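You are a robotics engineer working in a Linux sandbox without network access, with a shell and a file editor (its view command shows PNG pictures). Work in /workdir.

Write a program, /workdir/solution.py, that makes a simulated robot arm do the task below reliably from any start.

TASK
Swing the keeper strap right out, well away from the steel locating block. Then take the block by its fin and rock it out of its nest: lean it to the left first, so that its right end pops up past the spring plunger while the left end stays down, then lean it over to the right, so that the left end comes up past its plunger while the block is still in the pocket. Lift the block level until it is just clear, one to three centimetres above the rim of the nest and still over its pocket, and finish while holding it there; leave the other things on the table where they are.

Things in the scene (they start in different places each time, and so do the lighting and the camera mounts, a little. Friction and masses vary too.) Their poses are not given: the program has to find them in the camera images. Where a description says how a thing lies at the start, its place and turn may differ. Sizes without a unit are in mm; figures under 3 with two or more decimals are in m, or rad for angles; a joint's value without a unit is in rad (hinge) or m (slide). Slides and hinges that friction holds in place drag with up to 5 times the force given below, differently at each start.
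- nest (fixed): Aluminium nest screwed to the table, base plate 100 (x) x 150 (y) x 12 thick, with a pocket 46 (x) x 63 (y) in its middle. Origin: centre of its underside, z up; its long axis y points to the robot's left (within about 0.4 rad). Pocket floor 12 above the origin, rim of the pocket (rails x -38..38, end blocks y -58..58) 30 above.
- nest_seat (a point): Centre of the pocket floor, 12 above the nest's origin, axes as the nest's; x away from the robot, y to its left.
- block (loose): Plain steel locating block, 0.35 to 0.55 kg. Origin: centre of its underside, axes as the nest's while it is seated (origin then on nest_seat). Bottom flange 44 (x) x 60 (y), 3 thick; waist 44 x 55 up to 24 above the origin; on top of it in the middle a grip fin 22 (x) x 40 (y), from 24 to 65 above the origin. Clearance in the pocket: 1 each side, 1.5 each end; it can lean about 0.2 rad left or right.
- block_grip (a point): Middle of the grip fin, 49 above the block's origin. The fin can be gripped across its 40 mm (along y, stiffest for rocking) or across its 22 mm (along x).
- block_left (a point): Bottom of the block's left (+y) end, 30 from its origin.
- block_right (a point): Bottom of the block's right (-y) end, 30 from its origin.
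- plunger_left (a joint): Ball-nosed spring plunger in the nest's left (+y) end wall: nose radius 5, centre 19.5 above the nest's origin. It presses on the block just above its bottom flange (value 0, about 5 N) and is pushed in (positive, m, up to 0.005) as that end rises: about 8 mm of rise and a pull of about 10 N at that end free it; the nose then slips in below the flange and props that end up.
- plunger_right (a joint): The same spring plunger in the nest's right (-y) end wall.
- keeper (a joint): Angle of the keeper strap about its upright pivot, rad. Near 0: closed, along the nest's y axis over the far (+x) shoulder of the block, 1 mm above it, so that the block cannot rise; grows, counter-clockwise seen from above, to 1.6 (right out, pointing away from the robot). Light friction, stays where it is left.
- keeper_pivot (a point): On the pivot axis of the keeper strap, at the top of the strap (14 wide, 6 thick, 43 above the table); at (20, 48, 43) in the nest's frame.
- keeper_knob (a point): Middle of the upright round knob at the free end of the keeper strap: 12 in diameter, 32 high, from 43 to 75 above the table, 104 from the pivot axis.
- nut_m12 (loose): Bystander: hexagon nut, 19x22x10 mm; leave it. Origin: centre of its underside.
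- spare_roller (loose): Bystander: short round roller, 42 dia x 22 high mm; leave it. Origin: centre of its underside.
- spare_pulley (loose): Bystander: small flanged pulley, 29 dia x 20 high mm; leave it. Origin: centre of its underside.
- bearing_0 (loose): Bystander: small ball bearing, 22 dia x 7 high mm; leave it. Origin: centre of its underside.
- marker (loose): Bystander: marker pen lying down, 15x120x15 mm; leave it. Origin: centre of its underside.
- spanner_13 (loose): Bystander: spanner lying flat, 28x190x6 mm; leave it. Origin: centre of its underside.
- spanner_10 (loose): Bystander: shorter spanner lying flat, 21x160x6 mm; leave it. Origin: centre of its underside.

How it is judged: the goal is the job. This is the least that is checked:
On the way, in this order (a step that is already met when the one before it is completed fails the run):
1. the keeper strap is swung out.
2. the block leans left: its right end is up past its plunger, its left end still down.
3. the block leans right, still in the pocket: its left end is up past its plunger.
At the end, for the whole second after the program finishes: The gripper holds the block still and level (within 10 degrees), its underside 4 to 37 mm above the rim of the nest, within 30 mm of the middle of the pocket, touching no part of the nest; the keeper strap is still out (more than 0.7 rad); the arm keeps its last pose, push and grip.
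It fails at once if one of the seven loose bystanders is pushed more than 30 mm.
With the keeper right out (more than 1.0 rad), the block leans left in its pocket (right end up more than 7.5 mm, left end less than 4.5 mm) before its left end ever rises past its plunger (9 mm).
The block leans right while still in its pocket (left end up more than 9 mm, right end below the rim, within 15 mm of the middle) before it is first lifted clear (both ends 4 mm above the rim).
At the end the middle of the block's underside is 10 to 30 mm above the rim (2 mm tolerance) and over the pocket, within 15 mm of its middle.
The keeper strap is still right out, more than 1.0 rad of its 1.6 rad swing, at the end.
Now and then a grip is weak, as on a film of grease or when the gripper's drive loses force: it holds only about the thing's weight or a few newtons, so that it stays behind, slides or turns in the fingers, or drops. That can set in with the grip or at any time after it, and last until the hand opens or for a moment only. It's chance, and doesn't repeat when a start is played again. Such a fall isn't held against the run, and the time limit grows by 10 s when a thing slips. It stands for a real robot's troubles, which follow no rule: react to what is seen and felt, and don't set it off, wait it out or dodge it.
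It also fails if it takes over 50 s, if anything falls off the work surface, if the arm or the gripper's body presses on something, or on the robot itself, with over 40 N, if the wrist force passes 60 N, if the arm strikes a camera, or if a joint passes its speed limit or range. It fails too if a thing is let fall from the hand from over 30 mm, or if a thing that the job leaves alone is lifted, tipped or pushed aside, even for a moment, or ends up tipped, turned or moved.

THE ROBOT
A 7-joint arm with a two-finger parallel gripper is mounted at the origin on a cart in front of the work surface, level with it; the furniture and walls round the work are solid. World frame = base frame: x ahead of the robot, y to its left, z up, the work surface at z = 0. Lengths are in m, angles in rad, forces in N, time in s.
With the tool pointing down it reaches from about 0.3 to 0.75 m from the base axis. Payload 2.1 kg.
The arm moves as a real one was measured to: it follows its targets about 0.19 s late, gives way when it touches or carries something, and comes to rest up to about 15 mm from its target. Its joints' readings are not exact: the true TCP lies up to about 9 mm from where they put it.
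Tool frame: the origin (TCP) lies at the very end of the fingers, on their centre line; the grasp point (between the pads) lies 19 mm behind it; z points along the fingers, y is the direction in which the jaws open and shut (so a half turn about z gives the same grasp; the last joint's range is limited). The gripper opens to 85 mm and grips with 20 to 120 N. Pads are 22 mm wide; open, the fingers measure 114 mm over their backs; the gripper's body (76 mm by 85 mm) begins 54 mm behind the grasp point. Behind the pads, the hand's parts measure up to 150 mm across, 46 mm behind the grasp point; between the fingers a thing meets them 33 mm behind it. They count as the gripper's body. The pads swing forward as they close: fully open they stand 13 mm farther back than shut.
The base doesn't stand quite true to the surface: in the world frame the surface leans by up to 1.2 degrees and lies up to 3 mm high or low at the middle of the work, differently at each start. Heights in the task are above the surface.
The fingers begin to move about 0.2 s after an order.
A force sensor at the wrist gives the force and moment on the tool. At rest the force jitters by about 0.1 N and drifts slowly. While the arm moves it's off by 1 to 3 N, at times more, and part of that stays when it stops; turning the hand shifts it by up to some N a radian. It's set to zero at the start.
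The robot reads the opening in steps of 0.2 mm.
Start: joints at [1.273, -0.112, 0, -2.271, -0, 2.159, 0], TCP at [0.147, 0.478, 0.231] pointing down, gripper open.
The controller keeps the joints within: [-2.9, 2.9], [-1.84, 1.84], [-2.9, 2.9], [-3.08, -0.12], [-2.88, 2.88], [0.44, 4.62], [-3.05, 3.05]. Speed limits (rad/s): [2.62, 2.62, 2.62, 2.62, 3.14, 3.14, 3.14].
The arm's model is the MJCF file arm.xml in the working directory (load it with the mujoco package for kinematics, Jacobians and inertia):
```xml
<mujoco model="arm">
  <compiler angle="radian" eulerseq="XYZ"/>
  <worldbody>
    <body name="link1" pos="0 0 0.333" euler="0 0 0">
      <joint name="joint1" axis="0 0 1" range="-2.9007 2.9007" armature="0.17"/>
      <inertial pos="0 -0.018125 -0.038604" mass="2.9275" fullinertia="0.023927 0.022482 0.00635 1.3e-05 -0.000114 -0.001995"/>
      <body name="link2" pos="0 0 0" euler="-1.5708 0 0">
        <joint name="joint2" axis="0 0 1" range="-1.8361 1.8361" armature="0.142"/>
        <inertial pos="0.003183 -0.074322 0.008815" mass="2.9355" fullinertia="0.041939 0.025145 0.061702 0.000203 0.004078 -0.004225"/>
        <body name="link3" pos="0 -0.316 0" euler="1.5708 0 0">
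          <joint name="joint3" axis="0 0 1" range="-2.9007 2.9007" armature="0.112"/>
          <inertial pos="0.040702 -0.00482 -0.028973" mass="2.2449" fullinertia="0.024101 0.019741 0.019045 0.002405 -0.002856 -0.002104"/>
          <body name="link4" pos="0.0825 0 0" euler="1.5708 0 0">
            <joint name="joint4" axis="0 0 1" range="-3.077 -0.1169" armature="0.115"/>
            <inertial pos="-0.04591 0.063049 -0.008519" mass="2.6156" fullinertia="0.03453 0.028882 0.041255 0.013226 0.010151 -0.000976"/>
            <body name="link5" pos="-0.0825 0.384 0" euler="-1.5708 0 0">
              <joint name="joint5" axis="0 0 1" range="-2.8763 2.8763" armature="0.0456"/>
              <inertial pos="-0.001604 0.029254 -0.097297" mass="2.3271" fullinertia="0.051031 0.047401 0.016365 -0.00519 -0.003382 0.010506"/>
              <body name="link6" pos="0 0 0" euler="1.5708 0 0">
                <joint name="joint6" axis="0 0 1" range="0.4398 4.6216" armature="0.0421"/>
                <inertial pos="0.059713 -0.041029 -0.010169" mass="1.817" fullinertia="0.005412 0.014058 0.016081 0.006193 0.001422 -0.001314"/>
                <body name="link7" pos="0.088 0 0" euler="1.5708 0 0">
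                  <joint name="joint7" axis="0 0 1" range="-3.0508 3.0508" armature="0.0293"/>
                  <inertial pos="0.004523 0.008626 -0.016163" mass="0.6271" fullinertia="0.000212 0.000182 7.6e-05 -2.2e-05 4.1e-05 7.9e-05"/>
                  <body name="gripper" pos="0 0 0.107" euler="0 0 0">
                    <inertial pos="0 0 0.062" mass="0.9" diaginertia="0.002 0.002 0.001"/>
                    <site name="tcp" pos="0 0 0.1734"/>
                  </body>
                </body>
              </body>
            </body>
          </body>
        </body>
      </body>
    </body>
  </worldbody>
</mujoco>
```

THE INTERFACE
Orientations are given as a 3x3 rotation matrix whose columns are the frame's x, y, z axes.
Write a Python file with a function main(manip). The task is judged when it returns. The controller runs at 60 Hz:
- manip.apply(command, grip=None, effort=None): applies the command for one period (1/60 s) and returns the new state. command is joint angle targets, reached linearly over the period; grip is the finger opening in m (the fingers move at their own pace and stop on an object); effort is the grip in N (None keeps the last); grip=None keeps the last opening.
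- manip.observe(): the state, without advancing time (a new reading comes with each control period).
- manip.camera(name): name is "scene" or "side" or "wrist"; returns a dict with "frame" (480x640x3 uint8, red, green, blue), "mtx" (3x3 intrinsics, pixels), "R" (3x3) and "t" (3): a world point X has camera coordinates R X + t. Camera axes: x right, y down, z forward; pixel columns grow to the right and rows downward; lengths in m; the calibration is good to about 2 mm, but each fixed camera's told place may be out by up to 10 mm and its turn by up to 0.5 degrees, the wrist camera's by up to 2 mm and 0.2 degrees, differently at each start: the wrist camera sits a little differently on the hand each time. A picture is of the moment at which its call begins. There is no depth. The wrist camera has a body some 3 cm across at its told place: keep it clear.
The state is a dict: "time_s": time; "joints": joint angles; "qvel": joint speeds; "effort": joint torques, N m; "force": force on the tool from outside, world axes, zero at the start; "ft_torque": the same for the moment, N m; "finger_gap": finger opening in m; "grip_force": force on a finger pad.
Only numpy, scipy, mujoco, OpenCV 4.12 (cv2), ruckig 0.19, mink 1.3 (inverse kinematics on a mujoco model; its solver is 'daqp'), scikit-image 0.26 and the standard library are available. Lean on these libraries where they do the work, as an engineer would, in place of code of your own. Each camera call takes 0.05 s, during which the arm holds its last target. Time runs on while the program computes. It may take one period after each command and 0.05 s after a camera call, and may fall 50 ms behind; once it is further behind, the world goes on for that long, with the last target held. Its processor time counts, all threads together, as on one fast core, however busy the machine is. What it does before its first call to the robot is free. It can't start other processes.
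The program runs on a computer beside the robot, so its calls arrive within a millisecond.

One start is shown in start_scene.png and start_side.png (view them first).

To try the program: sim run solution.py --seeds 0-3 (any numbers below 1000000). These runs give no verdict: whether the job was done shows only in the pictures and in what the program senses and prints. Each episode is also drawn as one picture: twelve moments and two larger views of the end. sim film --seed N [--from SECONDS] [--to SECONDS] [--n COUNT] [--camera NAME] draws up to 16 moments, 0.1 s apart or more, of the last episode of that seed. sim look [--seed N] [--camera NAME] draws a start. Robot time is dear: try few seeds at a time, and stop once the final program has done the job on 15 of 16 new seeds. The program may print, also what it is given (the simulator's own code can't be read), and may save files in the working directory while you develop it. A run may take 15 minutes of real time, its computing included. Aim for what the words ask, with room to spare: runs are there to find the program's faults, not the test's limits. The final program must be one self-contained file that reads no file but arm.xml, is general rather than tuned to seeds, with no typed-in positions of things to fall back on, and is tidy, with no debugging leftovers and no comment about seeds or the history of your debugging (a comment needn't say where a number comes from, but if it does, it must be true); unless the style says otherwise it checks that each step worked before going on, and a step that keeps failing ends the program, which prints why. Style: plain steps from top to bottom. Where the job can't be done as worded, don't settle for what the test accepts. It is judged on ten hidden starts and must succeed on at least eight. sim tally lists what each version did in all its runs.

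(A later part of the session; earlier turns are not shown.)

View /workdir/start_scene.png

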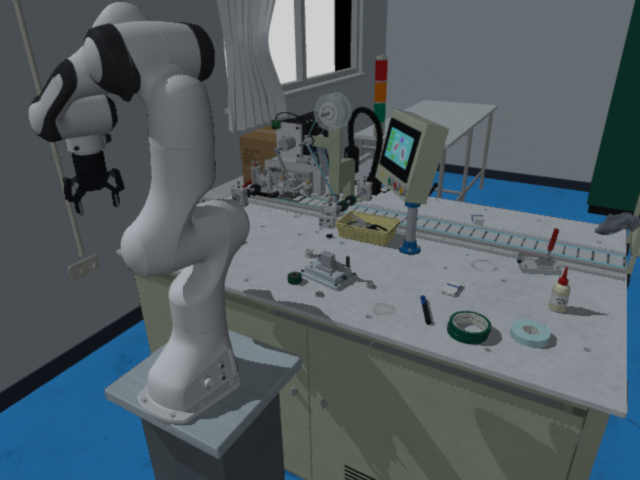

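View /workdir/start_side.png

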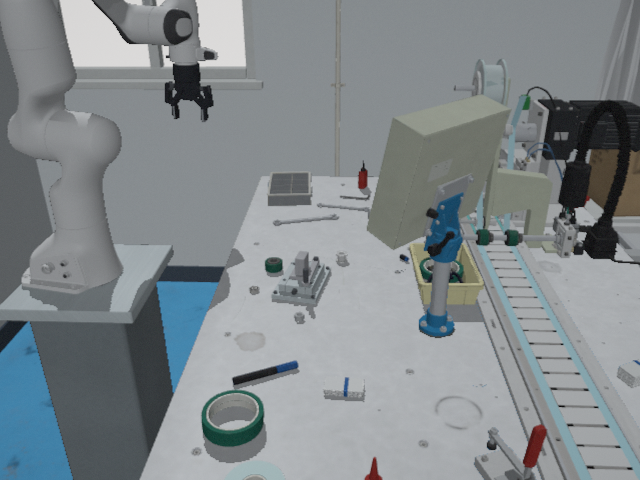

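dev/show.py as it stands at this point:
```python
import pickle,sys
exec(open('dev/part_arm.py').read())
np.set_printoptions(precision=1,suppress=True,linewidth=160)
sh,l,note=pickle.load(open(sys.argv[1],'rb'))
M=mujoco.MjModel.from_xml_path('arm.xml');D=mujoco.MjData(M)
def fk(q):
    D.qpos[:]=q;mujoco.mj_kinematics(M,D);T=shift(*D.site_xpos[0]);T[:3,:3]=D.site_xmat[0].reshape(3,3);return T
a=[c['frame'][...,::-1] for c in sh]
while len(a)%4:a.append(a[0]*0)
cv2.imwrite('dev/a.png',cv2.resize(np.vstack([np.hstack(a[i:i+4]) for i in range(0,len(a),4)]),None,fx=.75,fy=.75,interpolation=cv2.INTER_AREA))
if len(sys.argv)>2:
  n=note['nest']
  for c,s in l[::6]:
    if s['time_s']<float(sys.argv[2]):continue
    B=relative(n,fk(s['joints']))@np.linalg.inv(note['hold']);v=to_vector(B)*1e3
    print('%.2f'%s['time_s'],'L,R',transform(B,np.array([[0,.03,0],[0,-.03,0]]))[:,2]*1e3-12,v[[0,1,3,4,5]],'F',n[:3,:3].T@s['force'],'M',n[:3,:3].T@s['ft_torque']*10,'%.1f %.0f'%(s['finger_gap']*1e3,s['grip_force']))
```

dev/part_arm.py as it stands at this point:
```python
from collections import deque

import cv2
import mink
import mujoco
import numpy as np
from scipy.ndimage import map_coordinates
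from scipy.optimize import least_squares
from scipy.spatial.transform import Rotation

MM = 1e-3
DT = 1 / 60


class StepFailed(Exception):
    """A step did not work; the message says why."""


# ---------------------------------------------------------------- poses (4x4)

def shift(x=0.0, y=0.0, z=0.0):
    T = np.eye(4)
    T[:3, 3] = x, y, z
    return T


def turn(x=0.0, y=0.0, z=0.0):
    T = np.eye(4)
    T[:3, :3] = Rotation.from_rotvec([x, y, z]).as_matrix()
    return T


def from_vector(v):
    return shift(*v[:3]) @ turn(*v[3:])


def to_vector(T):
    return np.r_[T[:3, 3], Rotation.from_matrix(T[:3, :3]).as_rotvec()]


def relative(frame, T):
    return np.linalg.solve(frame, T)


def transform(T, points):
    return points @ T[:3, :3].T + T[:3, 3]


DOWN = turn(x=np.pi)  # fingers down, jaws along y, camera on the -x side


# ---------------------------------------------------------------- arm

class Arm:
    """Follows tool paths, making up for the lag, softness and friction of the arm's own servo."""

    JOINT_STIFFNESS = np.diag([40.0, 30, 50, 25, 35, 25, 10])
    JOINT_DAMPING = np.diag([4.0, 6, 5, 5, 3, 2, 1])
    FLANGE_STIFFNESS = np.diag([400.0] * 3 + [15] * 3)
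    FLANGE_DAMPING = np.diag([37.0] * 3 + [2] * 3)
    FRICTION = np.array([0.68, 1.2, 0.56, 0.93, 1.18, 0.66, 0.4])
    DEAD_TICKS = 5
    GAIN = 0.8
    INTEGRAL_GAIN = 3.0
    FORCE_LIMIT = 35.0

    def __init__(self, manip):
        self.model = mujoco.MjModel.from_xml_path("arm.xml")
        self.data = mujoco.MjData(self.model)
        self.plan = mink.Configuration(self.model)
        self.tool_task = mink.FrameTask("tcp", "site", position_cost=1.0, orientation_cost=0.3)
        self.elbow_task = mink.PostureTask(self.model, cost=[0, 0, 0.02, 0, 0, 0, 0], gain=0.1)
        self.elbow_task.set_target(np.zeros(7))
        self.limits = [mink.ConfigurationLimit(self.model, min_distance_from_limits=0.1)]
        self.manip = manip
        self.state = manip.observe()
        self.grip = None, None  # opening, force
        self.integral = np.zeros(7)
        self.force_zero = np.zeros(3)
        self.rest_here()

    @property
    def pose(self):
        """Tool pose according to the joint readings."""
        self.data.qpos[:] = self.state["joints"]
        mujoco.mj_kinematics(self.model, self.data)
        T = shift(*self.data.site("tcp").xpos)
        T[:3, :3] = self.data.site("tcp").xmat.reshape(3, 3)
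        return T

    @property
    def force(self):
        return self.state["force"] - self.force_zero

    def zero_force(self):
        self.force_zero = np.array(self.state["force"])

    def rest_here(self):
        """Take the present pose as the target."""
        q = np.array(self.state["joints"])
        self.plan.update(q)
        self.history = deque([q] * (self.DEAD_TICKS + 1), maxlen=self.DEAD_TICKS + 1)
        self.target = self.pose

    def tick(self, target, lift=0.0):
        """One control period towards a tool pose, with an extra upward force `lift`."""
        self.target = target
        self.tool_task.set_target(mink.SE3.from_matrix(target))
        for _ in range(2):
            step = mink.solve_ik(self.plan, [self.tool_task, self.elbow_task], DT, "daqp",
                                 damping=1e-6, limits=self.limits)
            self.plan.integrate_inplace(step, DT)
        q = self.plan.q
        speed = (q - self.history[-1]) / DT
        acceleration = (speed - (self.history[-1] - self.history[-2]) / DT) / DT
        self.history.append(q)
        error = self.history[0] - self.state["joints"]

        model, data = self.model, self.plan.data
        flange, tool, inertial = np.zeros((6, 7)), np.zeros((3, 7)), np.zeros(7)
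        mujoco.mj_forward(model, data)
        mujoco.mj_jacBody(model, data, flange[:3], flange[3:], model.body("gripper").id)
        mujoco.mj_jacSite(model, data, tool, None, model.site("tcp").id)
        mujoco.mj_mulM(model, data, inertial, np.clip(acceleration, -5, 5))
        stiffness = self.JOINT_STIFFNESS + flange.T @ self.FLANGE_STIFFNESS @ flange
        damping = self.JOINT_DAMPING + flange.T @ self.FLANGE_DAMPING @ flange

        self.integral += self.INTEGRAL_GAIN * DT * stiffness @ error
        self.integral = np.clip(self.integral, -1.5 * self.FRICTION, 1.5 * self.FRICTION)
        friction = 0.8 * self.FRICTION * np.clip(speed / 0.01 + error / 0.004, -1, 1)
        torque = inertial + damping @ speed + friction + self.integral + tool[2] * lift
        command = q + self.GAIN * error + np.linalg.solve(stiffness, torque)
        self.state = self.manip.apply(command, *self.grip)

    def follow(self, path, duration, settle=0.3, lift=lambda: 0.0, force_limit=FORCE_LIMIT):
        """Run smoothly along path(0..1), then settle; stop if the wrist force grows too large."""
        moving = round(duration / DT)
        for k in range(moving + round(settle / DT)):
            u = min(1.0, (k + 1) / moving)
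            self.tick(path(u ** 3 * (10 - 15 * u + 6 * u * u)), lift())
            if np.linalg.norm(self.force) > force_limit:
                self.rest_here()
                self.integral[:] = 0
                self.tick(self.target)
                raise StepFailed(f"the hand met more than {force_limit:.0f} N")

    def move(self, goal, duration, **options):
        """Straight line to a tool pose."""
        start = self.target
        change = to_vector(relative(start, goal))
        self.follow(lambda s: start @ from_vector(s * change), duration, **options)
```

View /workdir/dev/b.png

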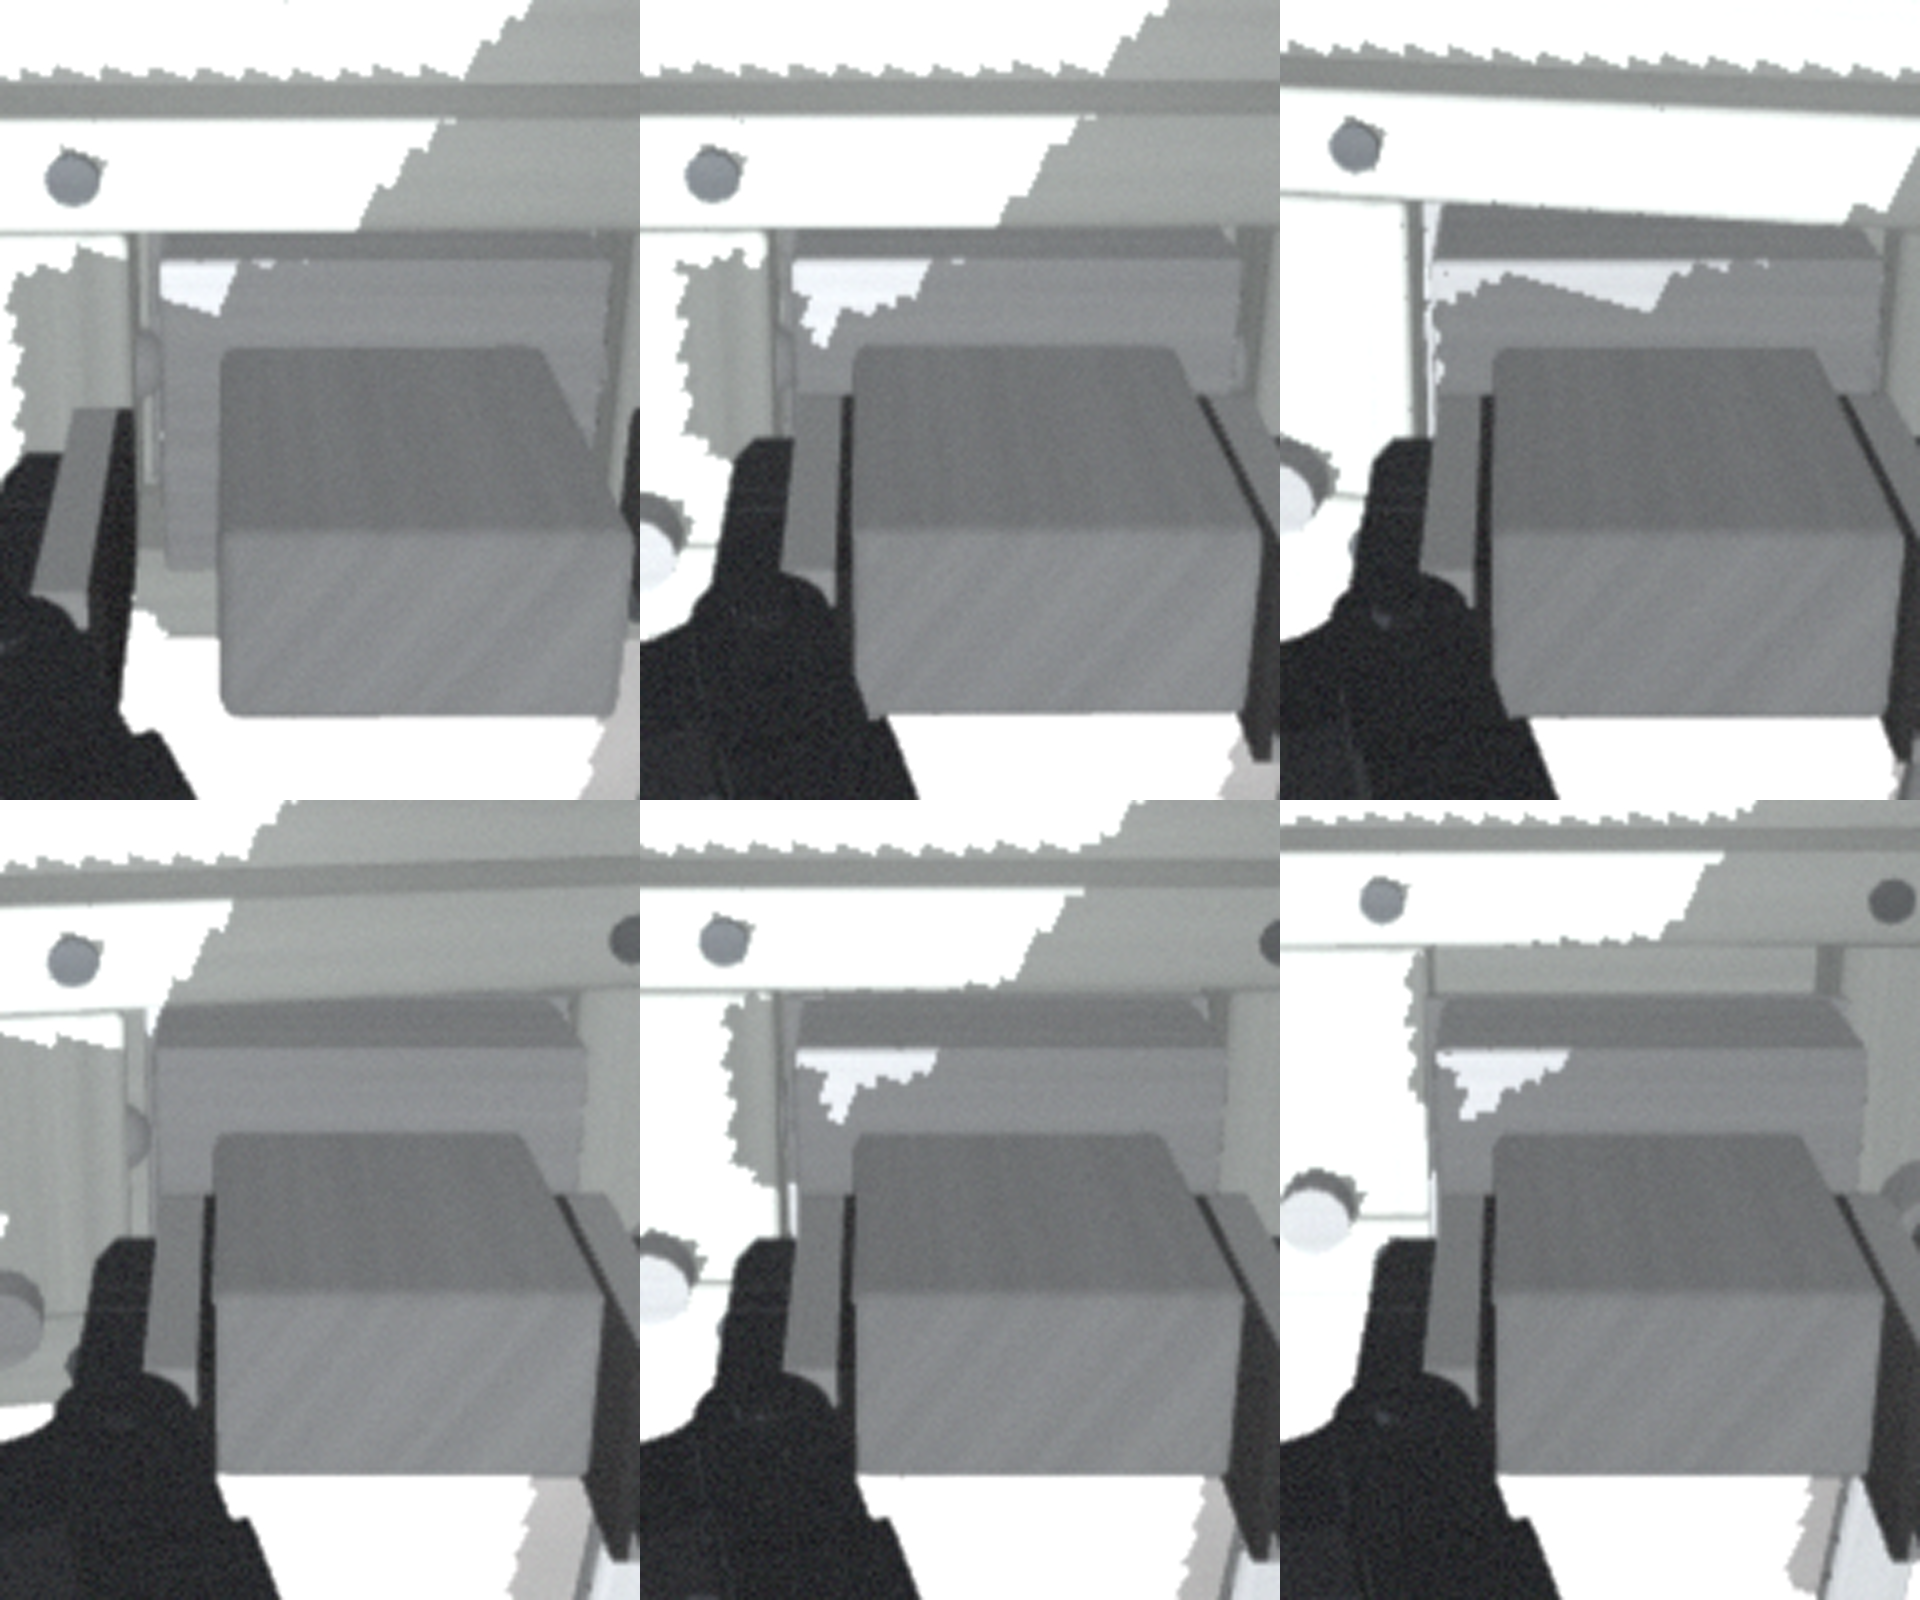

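```bash
cd /workdir && cat > dev/part_blk.py <<'E'


def block_edges():
    """Points along short pieces of the block's edges, as seen from the robot's side."""
    edges = [((-22, -25, 24), (-22, 25, 24), 3), ((-11, -17, 24), (-11, 17, 24), 2),
             ((-11, -17, 65), (-11, 17, 65), 2), ((11, -15, 65), (11, 15, 65), 2)]
    for side in (-1, 1):
        edges += [((-10.6, 19.6 * side, 27), (-10.6, 19.6 * side, 62), 2),
                  ((-9, 19.6 * side, 65), (6, 19.6 * side, 65), 1),
                  ((-21, 27.3 * side, 24), (-10, 27.3 * side, 24), 1)]
    return MM * np.concatenate([np.linspace(a, b, 8 * n).reshape(n, 8, 3) for a, b, n in edges])


EDGES = block_edges()
FIN_MIDDLE = shift(z=49 * MM)


def edge_normals(pixels):
    along = pixels[:, -1] - pixels[:, 0]
    return (along[:, ::-1] * [1, -1] / np.linalg.norm(along, axis=1, keepdims=True))[:, None]


def fit_block(view, guesses, spread):
    """Block pose from its edges: the best of the guesses, refined within `spread` of it."""
    smooth = cv2.GaussianBlur(view.image, (0, 0), 1.0)
    slope = cv2.merge([cv2.Sobel(smooth, cv2.CV_32F, *order, scale=1 / 8) for order in ((1, 0), (0, 1))])
    normals = edge_normals(view.project(guesses[len(guesses) // 2], EDGES)).astype(np.float32)

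    def strength(poses):
        points = np.c_[EDGES[:, ::2].reshape(-1, 3), np.ones(4 * len(EDGES))]
        p = (view.matrix @ poses @ points.T).astype(np.float32)
        slopes = cv2.remap(slope, p[:, 0] / p[:, 2], p[:, 1] / p[:, 2], cv2.INTER_LINEAR)
        across = (slopes.reshape(len(poses), len(EDGES), 4, 2) * normals).sum(axis=3)
        return abs(np.tanh(across / 0.03).mean(axis=2))

    def refine(start):
        block, offsets = start, np.arange(-3, 3.01, 0.25)
        for _ in range(2):
            pixels = view.project(block, EDGES)
            normal = edge_normals(pixels)
            probes = pixels + offsets[:, None, None, None] * normal
            step = view.sample(probes + 0.7 * normal) - view.sample(probes - 0.7 * normal)
            profile = abs(np.median(step, axis=2))
            clear = profile.max(axis=0) > 0.03
            found = offsets[(profile * np.exp(-(offsets[:, None] / 3) ** 2)).argmax(axis=0)]

            def moved(v):
                return start @ FIN_MIDDLE @ from_vector(v) @ np.linalg.inv(FIN_MIDDLE)

            def misfit(v):
                return ((view.project(moved(v), EDGES) - pixels) * normal).sum(axis=2).mean(axis=1) - found

            fit = least_squares(lambda v: np.r_[misfit(v)[clear], 0.4 * v / spread], np.zeros(6),
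                                loss="cauchy", f_scale=0.6, x_scale=spread, max_nfev=8)
            block = moved(fit.x)
        return block, np.mean(clear * np.exp(-(misfit(fit.x) / 0.8) ** 2))

    ranking = np.argsort(-strength(guesses).mean(axis=1))
    block, match = max((refine(guesses[i]) for i in ranking[:3]), key=lambda result: result[1])
    return block, match


def pose_grid(x=(0,), z=(0,), roll=(0,), pitch=(0,)):
    """Every combination of the given shifts and tilts, as poses."""
    x, z, roll, pitch = (a.ravel() for a in np.meshgrid(x, z, roll, pitch))
    poses = np.tile(np.eye(4), (len(x), 1, 1))
    poses[:, :3, :3] = Rotation.from_euler("xy", np.c_[roll, pitch]).as_matrix()
    poses[:, 0, 3], poses[:, 2, 3] = x, z
    return poses


# How the block can sit between the pads, about the middle of its fin, and how it can lie in the nest.
IN_HAND = FIN_MIDDLE @ pose_grid(x=MM * np.arange(-6, 6.1, 1), z=MM * np.arange(-30, 6.1, 1.5),
                                 pitch=np.arange(-0.24, 0.241, 0.03)) @ np.linalg.inv(FIN_MIDDLE)
IN_NEST = pose_grid(x=MM * np.arange(-4, 4.1, 2), z=MM * np.arange(12, 31, 2),
                    roll=np.arange(-0.21, 0.211, 0.03), pitch=np.arange(-0.36, 0.361, 0.03))
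SPREAD = np.array([2 * MM, 2 * MM, 4 * MM, 0.05, 0.04, 0.02])
E
cat > dev/tb.py <<'E'
import pickle,time,sys
exec(''.join(open('dev/part_%s.py'%p).read() for p in ('arm','vis','blk')))
np.set_printoptions(precision=1,suppress=True,linewidth=160)
sh,l,note=pickle.load(open(sys.argv[1],'rb'))
M=mujoco.MjModel.from_xml_path('arm.xml');D=mujoco.MjData(M)
def fk(q):
    D.qpos[:]=q;mujoco.mj_kinematics(M,D);T=shift(*D.site_xpos[0]);T[:3,:3]=D.site_xmat[0].reshape(3,3);return T
n=note['nest']
for c in sh[5:]:
    v=View(c);H=fk(c['s']['joints']);n1=fit_nest(v,n);print('nest',to_vector(relative(n,n1))*1e3)
    for nm,G in (('hand',H@np.linalg.inv(note['hold'])@IN_HAND),('nest',n1@IN_NEST)):
        t=time.time();b,m=fit_block(v,G,SPREAD);t=time.time()-t
        print('   ',nm,'%.2f %.2fs'%(m,t),'in nest',to_vector(relative(n1@shift(z=.012),b))*1e3,'in hand',to_vector(note['hold']@relative(H,b))*1e3)
E
OMP_NUM_THREADS=1 python dev/tb.py dev/logs/29515.pkl
```

```text
nest [ 0.6 -1.1  0.2 -0.2 -7.2  0.2]
    hand 0.65 0.07s in nest [ -8.3  -1.2  19.9 -16.   77.8   0. ] in hand [ -7.4  -1.3 -33.2 -14.9  69.    0.4]
    nest 0.87 0.16s in nest [  0.1  -0.8   2.9  -2.8 -18.2  -1. ] in hand [  1.2  -0.9 -50.2  -1.7 -27.1  -0.7]
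nest [-0.  -0.   0.5 -4.9 -2.6 -1.1]
    hand 0.78 0.06s in nest [  0.9   0.5  -0.1  17.5 -17.4   6.9] in hand [  1.2   0.4   0.7  12.8 -20.6   5.5]
    nest 0.77 0.11s in nest [  0.8   0.2   0.4  13.6 -21.8   4.3] in hand [  1.1   0.2   1.2   8.9 -25.    2.8]
nest [ 0.1  0.1  0.1 -1.3 -2.3  1.4]
    hand 0.83 0.07s in nest [  1.6  -0.6  -0.4   8.6 -18.9   1.7] in hand [  1.6  -0.5  -0.4   7.4 -21.2   3.2]
    nest 0.81 0.12s in nest [  1.4  -0.4  -0.5  12.  -14.3   5.8] in hand [  1.4  -0.3  -0.4  10.8 -16.5   7.2]
nest [  0.8   1.2   0.9  -2.6 -12.2   0.2]
    hand 0.78 0.07s in nest [   1.3   -1.4    4.6 -164.5   -7.4   11.1] in hand [  1.2  -0.4   0.6  10.2 -19.8   8.3]
    nest 0.63 0.13s in nest [   0.8   -0.4    7.5 -157.2  -30.5   15.6] in hand [  0.8   0.1   3.6  17.5 -43.2  10.9]
nest [-0.3 -1.3 -0.1 -5.9 -3.3 -1.1]
    hand 0.81 0.09s in nest [  2.    2.2   7.8 136.8 -41.1  -1. ] in hand [  3.5  -0.7  -6.4   2.6 -47.2   0.3]
    nest 0.79 0.14s in nest [  1.    1.6  11.5 154.6 -58.9   6.1] in hand [  2.5  -0.9  -2.6  20.3 -64.5   8.6]
nest [ 0.4 -0.4  0.5 -3.1 -7.4  0. ]
    hand 0.76 0.06s in nest [  2.   -0.   11.    7.2 -36.    4.4] in hand [  3.5  -0.5  -6.5   4.6 -45.3   4.4]
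    nest 0.77 0.13s in nest [  1.2  -0.1  14.9  27.1 -58.4   9.6] in hand [  2.7  -0.6  -2.7  24.5 -67.7   9.7]
nest [ 0.5 -0.7  0.6 -3.1 -8.1  1. ]
    hand 0.72 0.08s in nest [  2.4  -1.3  30.2   0.9 -36.2  -2.4] in hand [  3.6  -0.9  -6.6  -0.5 -45.2  -0.3]
    nest 0.56 0.14s in nest [   4.4   -0.8   -3.4  160.6 -349.5    6.2] in hand [   5.8   -0.5  -40.1  159.5 -358.3    9.2]
```

```bash
cd /workdir && cat > dev/tr.py <<'E'
exec(open('dev/tb.py').read().split('for c in sh')[0])
out=[]
for c in sh[5:9]:
    v=View(c);n1=fit_nest(v,n);b=n1@shift(z=.012)
    if c is sh[8]:b=fk(c['s']['joints'])@np.linalg.inv(note['hold'])
    px=v.project(b,EDGES);nr=edge_normals(px);off=np.arange(-3,3.01,.25);pr=px+off[:,None,None,None]*nr
    st=np.median(v.sample(pr+.7*nr)-v.sample(pr-.7*nr),axis=2);k=abs(st).argmax(0)
    print(off[k]);print(st[k,range(len(k))]*100)
    im=cv2.resize(cv2.convertScaleAbs(c['frame'][200:400,260:420,::-1],alpha=2),None,fx=5,fy=5,interpolation=cv2.INTER_CUBIC)
    for p in px.reshape(-1,2):cv2.circle(im,tuple(np.rint((p-[260,200]+.5)*5-.5).astype(int)),2,(0,0,255),-1)
    out.append(im)
cv2.imwrite('dev/b.png',np.hstack(out[1:3]))
E
python dev/tr.py dev/logs/29515.pkl
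```

View /workdir/dev/b.png

```text
[-0.8 -0.5 -0.2 -1.2 -1.  -0.2  0.   0.2 -1.8 -1.  -1.  -1.  -3.  -0.5 -0.8  1.5 -0.2]
[-12.7  -7.8  -8.2   9.6  10.6  -6.4  -7.1 -34.  -17.1 -10.1 -12.  -32.2  -5.1   8.9   7.6   8.1  -8.7]
[-0.2 -0.5 -0.5 -1.8 -1.8  1.   0.8  1.   1.2 -1.2 -1.5 -2.   0.8 -0.8 -1.  -0.5 -0.2]
[-24.2  -8.3  -8.4  11.3  11.1  -5.8  -5.6 -46.5 -42.9 -13.6 -12.2 -15.8   9.5  10.5   3.4 -11.3  -9.2]
[-1.2 -1.2 -1.2 -2.2 -2.2  0.  -0.2  0.   0.  -2.8 -3.  -2.8 -1.5 -2.8 -0.5 -2.5 -1.8]
[-30.   -8.2  -8.6  10.    9.6  -6.2  -5.8 -43.5 -45.3  -8.4  42.6  51.   12.4   9.5  34.5 -45.3  -9.3]
[-1.5 -1.5 -1.2 -2.8 -2.8 -0.8  0.  -0.8 -0.8 -2.5 -2.8 -2.8 -1.5 -2.2  0.  -1.8  2.5]
[-28.3 -27.2  -7.8  10.9  11.   -6.3  -5.2 -46.6 -45.8  -7.3  42.1  53.6 -11.2  10.   37.4 -46.6  10.9]
```

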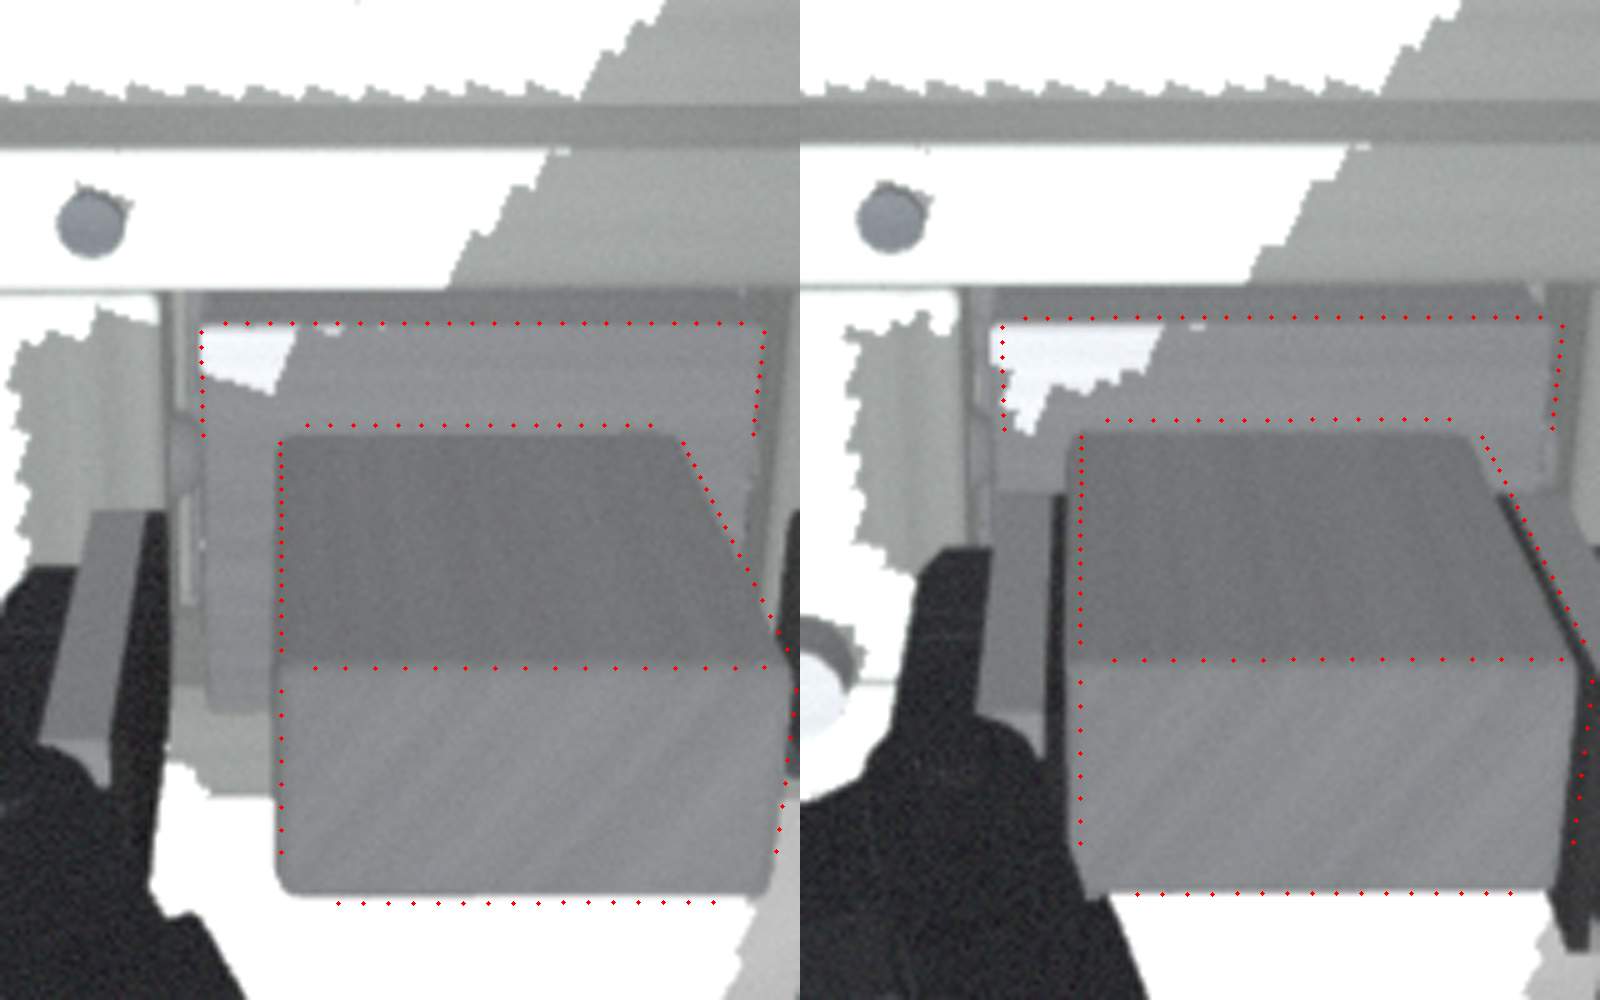

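```bash
cd /workdir && cat > dev/part_blk.py <<'E'


def block_edges():
    """Short pieces of the block's edges, each running with its usually brighter side on the same hand."""
    edges = [((-22, 25, 23.7), (-22, -25, 23.7), 3),  # shoulder
             ((-11, -17, 25), (-11, 17, 25), 2),  # foot of the fin
             ((-11, 17, 64.4), (-11, -17, 64.4), 2),  # top of the fin, near and far
             ((10.6, 14, 64.6), (10.6, -14, 64.6), 2),
             ((-10.6, -19.9, 38), (-10.6, -19.9, 62), 2),  # sides of the fin
             ((-10.6, 19.6, 62), (-10.6, 19.6, 38), 2),
             ((-9, -19.9, 64.5), (6, -19.9, 64.5), 1),
             ((6, 19.7, 64.7), (-9, 19.7, 64.7), 1),
             ((-21, -27.4, 23.7), (-10, -27.4, 23.7), 1),  # ends of the shoulder
             ((-10, 27.3, 23.7), (-21, 27.3, 23.7), 1)]
    return MM * np.concatenate([np.linspace(a, b, 8 * n).reshape(n, 8, 3) for a, b, n in edges])


def pose_grid(x=(0,), z=(0,), roll=(0,), pitch=(0,)):
    """Every combination of the given shifts and tilts, as poses."""
    x, z, roll, pitch = (a.ravel() for a in np.meshgrid(x, z, roll, pitch))
    poses = np.tile(np.eye(4), (len(x), 1, 1))
    poses[:, :3, :3] = Rotation.from_euler("xy", np.c_[roll, pitch]).as_matrix()
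    poses[:, 0, 3], poses[:, 2, 3] = x, z
    return poses


EDGES = block_edges()
# Ways the block can have moved in the hand or can lie in the nest: poses to try, and their likely spread.
IN_HAND = (shift(z=49 * MM)
           @ pose_grid(x=MM * np.arange(-5, 5.1, 1), z=MM * np.arange(-36, 6.1, 1.5),
                       roll=(-0.04, 0, 0.04), pitch=np.arange(-0.24, 0.241, 0.03))
           @ shift(z=-49 * MM),
           np.array([3 * MM, 2 * MM, 15 * MM, 0.04, 0.05, 0.015]))
IN_NEST = (pose_grid(x=MM * np.arange(-4, 4.1, 2), z=MM * np.arange(0, 19, 2),
                     roll=np.arange(-0.21, 0.211, 0.03), pitch=np.arange(-0.36, 0.361, 0.03)),
           np.array([1.5 * MM, 2 * MM, 15 * MM, 0.15, 0.15, 0.015]))


def edge_normals(pixels):
    along = pixels[:, -1] - pixels[:, 0]
    return (along[:, ::-1] * [1, -1] / np.linalg.norm(along, axis=1, keepdims=True))[:, None]


def rank_blocks(view, expected, moves):
    """Order of the trial poses, those whose edges fall on the picture's edges first."""
    smooth = cv2.GaussianBlur(view.image, (0, 0), 1.0)
    slope = cv2.merge([cv2.Sobel(smooth, cv2.CV_32F, *order, scale=1 / 8) for order in ((1, 0), (0, 1))])
    points = np.c_[EDGES[:, ::2].reshape(-1, 3), np.ones(4 * len(EDGES))]
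    p = (view.matrix @ expected @ moves).astype(np.float32) @ points.T.astype(np.float32)
    slopes = cv2.remap(slope, p[:, 0] / p[:, 2], p[:, 1] / p[:, 2], cv2.INTER_LINEAR)
    slopes = slopes.reshape(len(moves), len(EDGES), 4, 2)
    normals = edge_normals(view.project(expected, EDGES)).astype(np.float32)
    across = slopes[..., 0] * normals[..., 0] + slopes[..., 1] * normals[..., 1]
    strength = np.tanh(across / 0.025).mean(axis=2)
    return np.argsort(-np.maximum(strength, -0.6 * strength).mean(axis=1))


def refine_block(view, expected, move, spread):
    """Pull a trial pose onto the nearest edges; returns the pose and the share of edges that fit."""
    v, offsets = to_vector(move), np.arange(-3, 3.01, 0.25)
    for _ in range(3):
        pixels = view.project(expected @ from_vector(v), EDGES)
        normals = edge_normals(pixels)
        probes = pixels + offsets[:, None, None, None] * normals
        step = np.median(view.sample(probes + 0.7 * normals) - view.sample(probes - 0.7 * normals), axis=2)
        profile = np.maximum(step, -0.4 * step)
        clear = profile.max(axis=0) > 0.02
        found = offsets[(profile * np.exp(-(offsets[:, None] / 4) ** 2)).argmax(axis=0)]

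        def misfit(v):
            moved = view.project(expected @ from_vector(v), EDGES) - pixels
            return (moved * normals).sum(axis=2).mean(axis=1) - found

        v = least_squares(lambda v: np.r_[misfit(v)[clear], 0.4 * v / spread], v,
                          loss="soft_l1", f_scale=0.5, x_scale=spread, max_nfev=6).x
    return expected @ from_vector(v), np.mean(clear * np.exp(-misfit(v) ** 2))


def fit_block(view, expected, freedom):
    """Block pose from its edges, given where it is expected and how it is free to differ."""
    moves, spread = freedom
    fits = [refine_block(view, expected, moves[i], spread) for i in rank_blocks(view, expected, moves)[:3]]
    block, match = max(fits, key=lambda fit: fit[1])
    if match < 0.5:
        raise StepFailed("the block is not seen where it should be")
    return block
E
cat > dev/tb.py <<'E'
import pickle,time,sys
exec(''.join(open('dev/part_%s.py'%p).read() for p in ('arm','vis','blk')).replace('if match < 0.5:','globals().update(m=match)\n    if 0:'))
np.set_printoptions(precision=1,suppress=True,linewidth=160)
sh,l,note=pickle.load(open(sys.argv[1],'rb'))
M=mujoco.MjModel.from_xml_path('arm.xml');D=mujoco.MjData(M)
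def fk(q):
    D.qpos[:]=q;mujoco.mj_kinematics(M,D);T=shift(*D.site_xpos[0]);T[:3,:3]=D.site_xmat[0].reshape(3,3);return T
n=note['nest'];n1=fit_nest(View(sh[5]),n)
for c in sh[5:]:
    v=View(c);H=fk(c['s']['joints'])
    for nm,E,G in (('hand',H@np.linalg.inv(note['hold']),IN_HAND),('nest',n1@shift(z=.012),IN_NEST)):
        t=time.time();b=fit_block(v,E,G);t=time.time()-t
        print('   ',nm,'%.2f %.2fs'%(m,t),'in nest',to_vector(relative(n1@shift(z=.012),b))*1e3,'in hand',to_vector(note['hold']@relative(H,b))*1e3)
E
OMP_NUM_THREADS=1 python dev/tb.py dev/logs/29515.pkl
```

```text
    hand 0.77 0.14s in nest [ -0.8  -1.8   4.9 -21.8 -12.4  -9.8] in hand [  0.3  -1.9 -48.2 -20.6 -21.3  -9.5]
    nest 0.78 0.11s in nest [-0.2 -0.3  2.7 -2.8 -9.2  2.1] in hand [  1.   -0.4 -50.4  -1.7 -18.1   2.5]
    hand 0.90 0.09s in nest [-0.1  1.4  0.7  6.  -5.6  3.4] in hand [  0.8   0.3   1.3   6.  -13.5   3.3]
    nest 0.90 0.13s in nest [-0.1  1.4  0.5  4.7 -2.2  3.1] in hand [  0.8   0.2   1.1   4.6 -10.1   3. ]
    hand 0.98 0.13s in nest [ 0.5  0.4 -0.4  1.6  4.7 -1.4] in hand [ 0.9 -0.7 -0.2  1.5 -2.4 -1.2]
    nest 0.97 0.12s in nest [ 0.5  0.4 -0.3  2.9  3.1 -0.3] in hand [ 1.  -0.6 -0.1  2.7 -4.  -0.1]
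    hand 0.90 0.14s in nest [   0.9    0.2    5.8 -182.9   -1.4   -0.5] in hand [ 0.7 -1.2  1.  -5.6 -7.9 -1.9]
    nest 0.90 0.14s in nest [   0.9    0.1    5.8 -183.4   -1.7   -0. ] in hand [ 0.8 -1.3  1.  -6.1 -8.3 -1.4]
    hand 0.94 0.12s in nest [  0.9   2.6   7.7 137.8 -24.4   0.7] in hand [  3.2  -0.2  -6.4   9.2 -34.2   2.7]
    nest 0.94 0.11s in nest [  1.    2.3   7.6 133.5 -25.1  -1.5] in hand [  3.2  -0.4  -6.4   4.9 -35.    0.5]
    hand 0.95 0.10s in nest [  1.5   1.1  11.4   8.  -21.6   2.8] in hand [  3.1  -0.2  -6.5   8.3 -30.8   2.9]
    nest 0.93 0.12s in nest [  1.5   1.   11.4   6.9 -22.6   1.8] in hand [  3.1  -0.3  -6.4   7.2 -31.8   2. ]
    hand 0.95 0.12s in nest [  2.1  -0.2  30.8   4.5 -28.8   0.2] in hand [  3.3  -0.3  -6.4   6.  -37.    1.6]
    nest 0.90 0.12s in nest [  2.1   0.5  30.3  15.8 -23.6   5.2] in hand [  3.3   0.4  -6.8  17.3 -31.8   6.6]
```

```bash
cd /workdir && cat > dev/part_main.py <<'E'


# ---------------------------------------------------------------- the job

SURVEY = shift(0.51, 0.03, 0.31) @ DOWN  # shows the whole work area to the wrist camera
SEAT = shift(z=12 * MM)
ENDS = MM * np.array([[0, 30, 0], [0, -30, 0]])  # left, right
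RIM = 18 * MM  # heights of the block are counted from the pocket floor
PAST_PLUNGER = 8.5 * MM
PROPPED = 10.7 * MM
CLEAR = RIM + 20 * MM
KEEPER_OUT = 1.5
FIN_OPENING = 54 * MM
ATTEMPTS = 4


def look(arm):
    return View(arm.manip.camera("wrist"))


def find_nest(arm):
    arm.move(SURVEY, 2.0)
    view = look(arm)
    return fit_nest(view, search_nest(view))


def at_knob(nest, angle, height=0.0):
    """Hand round the knob, jaws along its way, wrist leaning over the pivot and so away from the furniture."""
    knob = nest @ PIVOT @ turn(z=angle) @ shift(0, -KNOB_REACH, 66 * MM + height)
    return knob @ turn(z=-np.pi / 2) @ turn(y=-0.25) @ shift(z=-11 * MM) @ DOWN


def swing_keeper(arm, nest, angle):
    """Lead the knob round between loosely closed fingers; returns the nest and the angle then seen."""
    arm.grip = 38 * MM, 20
    arm.move(at_knob(nest, angle, 60 * MM), 2.0)
    view = look(arm)
    nest = fit_nest(view, nest)
    angle = keeper_angle(view, nest)

    arm.zero_force()
    arm.move(at_knob(nest, angle), 1.0, settle=0.1, force_limit=15)
    arm.grip = 15 * MM, 20
    arm.wait(0.4)
    arm.follow(lambda s: at_knob(nest, angle + s * (KEEPER_OUT - angle)), 2.2, settle=0.1)
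    arm.grip = 38 * MM, 20
    arm.wait(0.35)
    arm.move(shift(z=55 * MM) @ arm.target, 0.7, settle=0)

    arm.grip = 85 * MM, 20
    arm.move(nest @ shift(85 * MM, 30 * MM, 120 * MM) @ DOWN, 0.8)
    view = look(arm)
    nest = fit_nest(view, nest)
    return nest, keeper_angle(view, nest)


def open_keeper(arm, nest):
    angle = 0.0
    for _ in range(ATTEMPTS):
        try:
            nest, angle = swing_keeper(arm, nest, angle)
            if angle > KEEPER_OUT - 0.2:
                return nest
            print(f"keeper: it stands at only {angle:.2f} rad")
        except StepFailed as problem:
            print(f"keeper: {problem}")
            arm.grip = 38 * MM, 20
            arm.wait(0.4)
            arm.move(shift(z=40 * MM) @ arm.target, 0.7)
    raise StepFailed("the keeper could not be swung out")


class Block:
    """What is known of the block: its pose from the pocket floor, and the hand's pose from the block."""

    def __init__(self, seat, pose, hand):
        self.seat, self.pose = seat, pose
        self.hold = relative(seat @ pose, hand)
        self.left, self.right = transform(pose, ENDS)[:, 2]

    def hand_for(self, left, right):
        """Hand pose that centres the block over the pocket with its ends at these heights."""
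        lean = np.arcsin((left - right) / (60 * MM))
        return self.seat @ shift(z=(left + right) / 2) @ turn(x=lean) @ self.hold

    def __str__(self):
        return f"left end {self.left / MM:.1f} mm up, right end {self.right / MM:.1f} mm up"


def see_held(arm, block):
    """The block as now seen in the hand."""
    if not 36 * MM < arm.state["finger_gap"] < 44 * MM:
        raise StepFailed("the fin is not between the fingers")
    hand = arm.pose
    seen = fit_block(look(arm), hand @ np.linalg.inv(block.hold), IN_HAND)
    return Block(block.seat, relative(block.seat, seen), hand)


def slipped(before, after):
    slip = to_vector(before.hold @ np.linalg.inv(after.hold))
    return np.linalg.norm(slip[:3]) > 4 * MM or np.linalg.norm(slip[3:]) > 0.07


def carrying(arm):
    """Extra lift that takes most of the felt load, so that the soft arm does not sag."""
    return np.clip(-0.8 * arm.force[2], 0, 25)


def hover(arm, nest):
    """Look down on the nest from above the fin; returns its pose."""
    arm.grip = FIN_OPENING, 40
    arm.move(nest @ shift(z=108 * MM) @ DOWN, 1.0)
    view = look(arm)
    return fit_nest(view, nest), view


def take_block(arm, nest, view):
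    """Grip the fin across its 40 mm, however the block lies in the nest."""
    seat = nest @ SEAT
    block = fit_block(view, seat, IN_NEST)
    arm.zero_force()
    arm.move(block @ shift(z=31 * MM) @ DOWN, 1.1, settle=0.2, force_limit=15)
    arm.zero_force()
    arm.grip = 0.0, 100
    arm.wait(0.55)
    arm.rest_here()
    return see_held(arm, Block(seat, relative(seat, block), arm.pose))


def lean_left(arm, block):
    """Pivot on the left end, pressing it down, until the right end is past its plunger."""
    arm.move(block.hand_for(0, PROPPED), 1.4, settle=0.2, lift=lambda arm: -4.0)
    seen = see_held(arm, block)
    if seen.right < PAST_PLUNGER or seen.left > 3.5 * MM:
        raise StepFailed(f"it did not lean left ({seen})")
    return seen


def lean_right(arm, block):
    """Keep the right end on its plunger and bring the left end up and over."""
    arm.move(block.hand_for(RIM, PROPPED), 2.0, settle=0.2, lift=carrying)
    seen = see_held(arm, block)
    if seen.left < max(12 * MM, seen.right + 3 * MM) or seen.right > RIM - 2 * MM:
        raise StepFailed(f"it did not lean right ({seen})")
    return seen


def lift_clear(arm, block):
    """Level the block, lift it, and see that it hangs still over the pocket."""
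    arm.move(block.hand_for(RIM, RIM), 0.7, settle=0, lift=carrying)
    arm.move(block.hand_for(CLEAR, CLEAR), 1.1, settle=0.4, lift=carrying)
    first = see_held(arm, block)
    arm.wait(0.2, lift=carrying)
    seen = see_held(arm, first)
    place = to_vector(seen.pose)
    if abs(place[2] - CLEAR) > 6 * MM or np.linalg.norm(place[:2]) > 8 * MM or np.linalg.norm(place[3:5]) > 0.1:
        raise StepFailed(f"it is not hanging level over the pocket ({seen})")
    if seen.pose[2, 3] < first.pose[2, 3] - 2 * MM:
        raise StepFailed("it is sliding out of the fingers")
    return seen


def let_go(arm, block):
    """Open the hand, first lowering the block onto the plungers if it hangs above them."""
    if block is not None:
        try:
            block = see_held(arm, block)
            if min(block.left, block.right) > PROPPED + 4 * MM:
                arm.move(block.hand_for(PROPPED, PROPPED), 1.2, settle=0.1, force_limit=10)
        except StepFailed as problem:
            print(f"block, setting it down: {problem}")
    arm.rest_here()
    arm.grip = FIN_OPENING, 40
    arm.wait(0.5)
    arm.move(arm.target @ shift(z=-25 * MM), 0.5, settle=0)


def rock_out(arm, nest):
    """Lean left, lean right, lift; after a slip or a miss, grip afresh and go on from how the block lies."""
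    rocked = False
    for _ in range(ATTEMPTS):
        block = None
        try:
            nest, view = hover(arm, nest)
            block = take_block(arm, nest, view)
            if not rocked or min(block.left, block.right) < PAST_PLUNGER:
                for lean in (lean_left, lean_right):
                    before, block = block, lean(arm, block)
                    rocked = rocked or lean is lean_right
                    if slipped(before, block):
                        raise StepFailed("it slipped in the fingers")
            return lift_clear(arm, block)
        except StepFailed as problem:
            print(f"block: {problem}")
            let_go(arm, block)
    raise StepFailed("the block could not be rocked out")


def main(manip):
    arm = Arm(manip)
    try:
        nest = find_nest(arm)
        nest = open_keeper(arm, nest)
        block = rock_out(arm, nest)
        print(f"done: holding the block {(block.pose[2, 3] - RIM) / MM:.0f} mm above the rim")
    except StepFailed as problem:
        print(f"stopped: {problem}")
E
python - <<'E'
s=open('dev/part_arm.py').read()
s=s.replace("lift=lambda: 0.0","lift=lambda arm: 0.0").replace("lift())","lift(self))")
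s+='''
    def wait(self, duration, **options):
        self.move(self.target, duration, settle=0, **options)
'''
s=s.replace('''        self.target = target
''','''        self.target = target
        self.lift += 0.5 * (lift - self.lift)
''').replace("tool[2] * lift","tool[2] * self.lift").replace("        self.integral = np.zeros(7)\n","        self.lift = 0.0\n        self.integral = np.zeros(7)\n")
open('dev/part_arm.py','w').write(s)
s=open('dev/rec.py').read()
s=s.replace("    r=R()\n","""    r=R();r.note=[]
    sh=see_held;ka=keeper_angle;fb=fit_block;rb=refine_block;ms=[]
    def rb2(*a):
        x=rb(*a);ms.append(x[1]);return x
    def sh2(arm,b):
        x=sh(arm,b);t=arm.state['time_s'];r.note.append((t,x.seat,x.hold))
        print('  %.1f'%t,x,to_vector(x.pose)[[0,1,4,5]]*1e3,'slip',to_vector(b.hold@np.linalg.inv(x.hold))*1e3,'m%.2f'%max(ms[-3:]),'F',arm.force,'g%.0f'%arm.state['grip_force']);return x
    def ka2(v,n):
        a=ka(v,n);print('  keeper %.2f'%a,to_vector(n)*1e3);return a
    def fb2(v,e,f):
        x=fb(v,e,f)
        if f is IN_NEST:print('  lies',to_vector(relative(e,x))*1e3,'m%.2f'%max(ms[-3:]))
        return x
    globals().update(see_held=sh2,keeper_angle=ka2,fit_block=fb2,refine_block=rb2)
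""")
open('dev/rec.py','w').write(s)
s=open('dev/show.py').read()
s=s.replace("  n=note['nest']\n","").replace("    B=relative(n,fk(s['joints']))@np.linalg.inv(note['hold'])","    if len(sys.argv)>3 and s['time_s']>float(sys.argv[3]):break\n    _,n,h=([note[0]]+[x for x in note if x[0]<=s['time_s']])[-1]\n    B=relative(n,fk(s['joints']))@np.linalg.inv(h)").replace("*1e3-12","*1e3")
open('dev/show.py','w').write(s)
E
cat > dev/build.sh <<'E'
cd /workdir
(echo '"""Swing the keeper out, rock the locating block out of its nest and hold it just above the rim."""'; cat dev/part_{arm,vis,blk,main}.py) > solution.py
cat solution.py dev/rec.py > dev/try.py
E
bash dev/build.sh; sim run dev/try.py --seeds 2-4
```

```text
seed 2: ran (21.72 s, 0.07 s of it while the program computed)
  peaks (forces smoothed over 0.04 s; joint_speed as a share of its limit): {'wrist_N': 9.36, 'joint_speed': 0.64}
  printed:
      keeper 0.09 [ 529.1   35.8    2.     7.3  -11.6 -317.9]
      keeper 1.45 [ 531.2   37.5    1.     7.4  -17.5 -321. ]
      lies [ 0.8  0.4 -0.7 -1.9 -5.  -0.7] m0.84
      13.9 left end 0.5 mm up, right end 0.1 mm up [-0.3  2.2 -7.8 -1.2] slip [-1.1  1.8  1.1  8.7 -2.8 -0.6] m0.94 F [-0.4 -1.   1.4] g104
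      15.6 left end -0.0 mm up, right end 11.2 mm up [ 0.1 -0.5 -1.6  0.6] slip [ 0.1 -0.2  0.1 -5.4 -1.1  0.5] m0.94 F [0.3 0.9 6.2] g104
      17.8 left end 19.2 mm up, right end 11.5 mm up [0.5 0.5 2.5 5.1] slip [ 0.1  0.4 -0.3  5.   3.3  5.1] m0.95 F [0.2 1.2 4.6] g104
      20.1 left end 37.6 mm up, right end 37.5 mm up [-0.4  0.  -3.4 -0.4] slip [ 0.1  0.1 -0.   1.1 -4.1  0.6] m0.94 F [ 0.1  0.2 -5. ] g103
      20.3 left end 37.6 mm up, right end 37.6 mm up [-0.5 -0.1 -1.7 -0.8] slip [-0.1 -0.   0.  -0.3  1.8 -0.3] m0.93 F [ 0.   0.2 -5. ] g103
    done: holding the block 20 mm above the rim
    dev/logs/29515.pkl
seed 3: ran (21.86 s, 0.21 s of it while the program computed)
  peaks (forces smoothed over 0.04 s; joint_speed as a share of its limit): {'wrist_N': 6.79, 'joint_speed': 0.51}
  printed:
      keeper 0.08 [554.8  -9.    2.1  -2.1 -22.6  75.3]
      keeper 1.48 [555.4  -9.6   0.9  -7.9 -34.8  72.4]
      lies [ -0.4   0.5   4.1  18.7 -14.4  -3.4] m0.67
      14.0 left end -0.3 mm up, right end -2.2 mm up [ 0.2  3.2 10.5  5.9] slip [ 0.5  2.6 -5.5 13.1 25.   9. ] m0.81 F [-0.4  0.6  1.9] g104
      15.7 left end -1.1 mm up, right end 11.5 mm up [  0.3   0.  -11.7 -10.8] slip [  0.1  -2.    0.4 -34.   -7.7 -12.6] m0.89 F [1.4 3.7 0.6] g104
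      17.9 left end 18.5 mm up, right end 10.5 mm up [-0.3  0.2  3.2  7.1] slip [ 0.1  0.7 -0.5 11.   4.3  6.3] m0.90 F [ 0.2  0.4 -2.9] g104
      20.2 left end 37.3 mm up, right end 37.4 mm up [-0.3 -0.1  1.3 -7.1] slip [-0.1 -0.1  0.1 -0.6  0.5 -6.4] m0.97 F [ 0.2 -0.  -5.2] g104
      20.4 left end 37.6 mm up, right end 37.7 mm up [-0.1 -0.1 -4.6 -7. ] slip [ 0.1  0.   0.2  0.9 -5.6  0.1] m0.95 F [ 0.2  0.1 -5.1] g104
    done: holding the block 20 mm above the rim
    dev/logs/29515.pkl
seed 4: ran (21.71 s, 0.06 s of it while the program computed)
  peaks (forces smoothed over 0.04 s; joint_speed as a share of its limit): {'wrist_N': 6.73, 'joint_speed': 0.62}
  printed:
      keeper 0.12 [ 585.8   -9.6    4.   -15.7   -0.6 -325.5]
      keeper 1.47 [ 586.4   -9.4    3.3  -16.9   -6.5 -328. ]
      lies [ 0.5  0.2 -1.  -2.9  8.8  1.5] m0.81
      14.0 left end -0.1 mm up, right end -0.6 mm up [-0.4  1.9  8.3  4.3] slip [-0.9  1.7  0.6 10.7 -0.5  2.8] m0.89 F [-0.  -0.6  0.7] g102
      15.6 left end 0.3 mm up, right end 12.2 mm up [ 0.3 -1.6 -4.2 -6.8] slip [ -0.   -1.1   0.3 -18.1  -2.6  -6.8] m0.86 F [-0.  -0.4  6.5] g103
      17.9 left end 17.7 mm up, right end 9.4 mm up [-0.5  3.6 -0.5  6.9] slip [ 0.2  0.8 -0.4 12.2  1.3  5.4] m0.88 F [0.5 2.  2.1] g103
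      20.1 left end 38.2 mm up, right end 37.6 mm up [-0.1 -0.2 -3.4  2.9] slip [-0.1  0.6  0.3 11.3 -3.4  3.8] m0.90 F [-0.   0.  -4.8] g101
      20.4 left end 38.0 mm up, right end 37.6 mm up [-0.1 -0.3 -1.4  4.6] slip [ 0.  -0.1 -0.1 -2.   1.9  1.5] m0.91 F [-0.1 -0.2 -4.6] g101
    done: holding the block 20 mm above the rim
    dev/logs/29515.pkl
seed 2 drawn, picture: /workdir/pics/film_6_2.png
seed 3 drawn, picture: /workdir/pics/film_6_3.png
seed 4 drawn, picture: /workdir/pics/film_6_4.png
3 run
```

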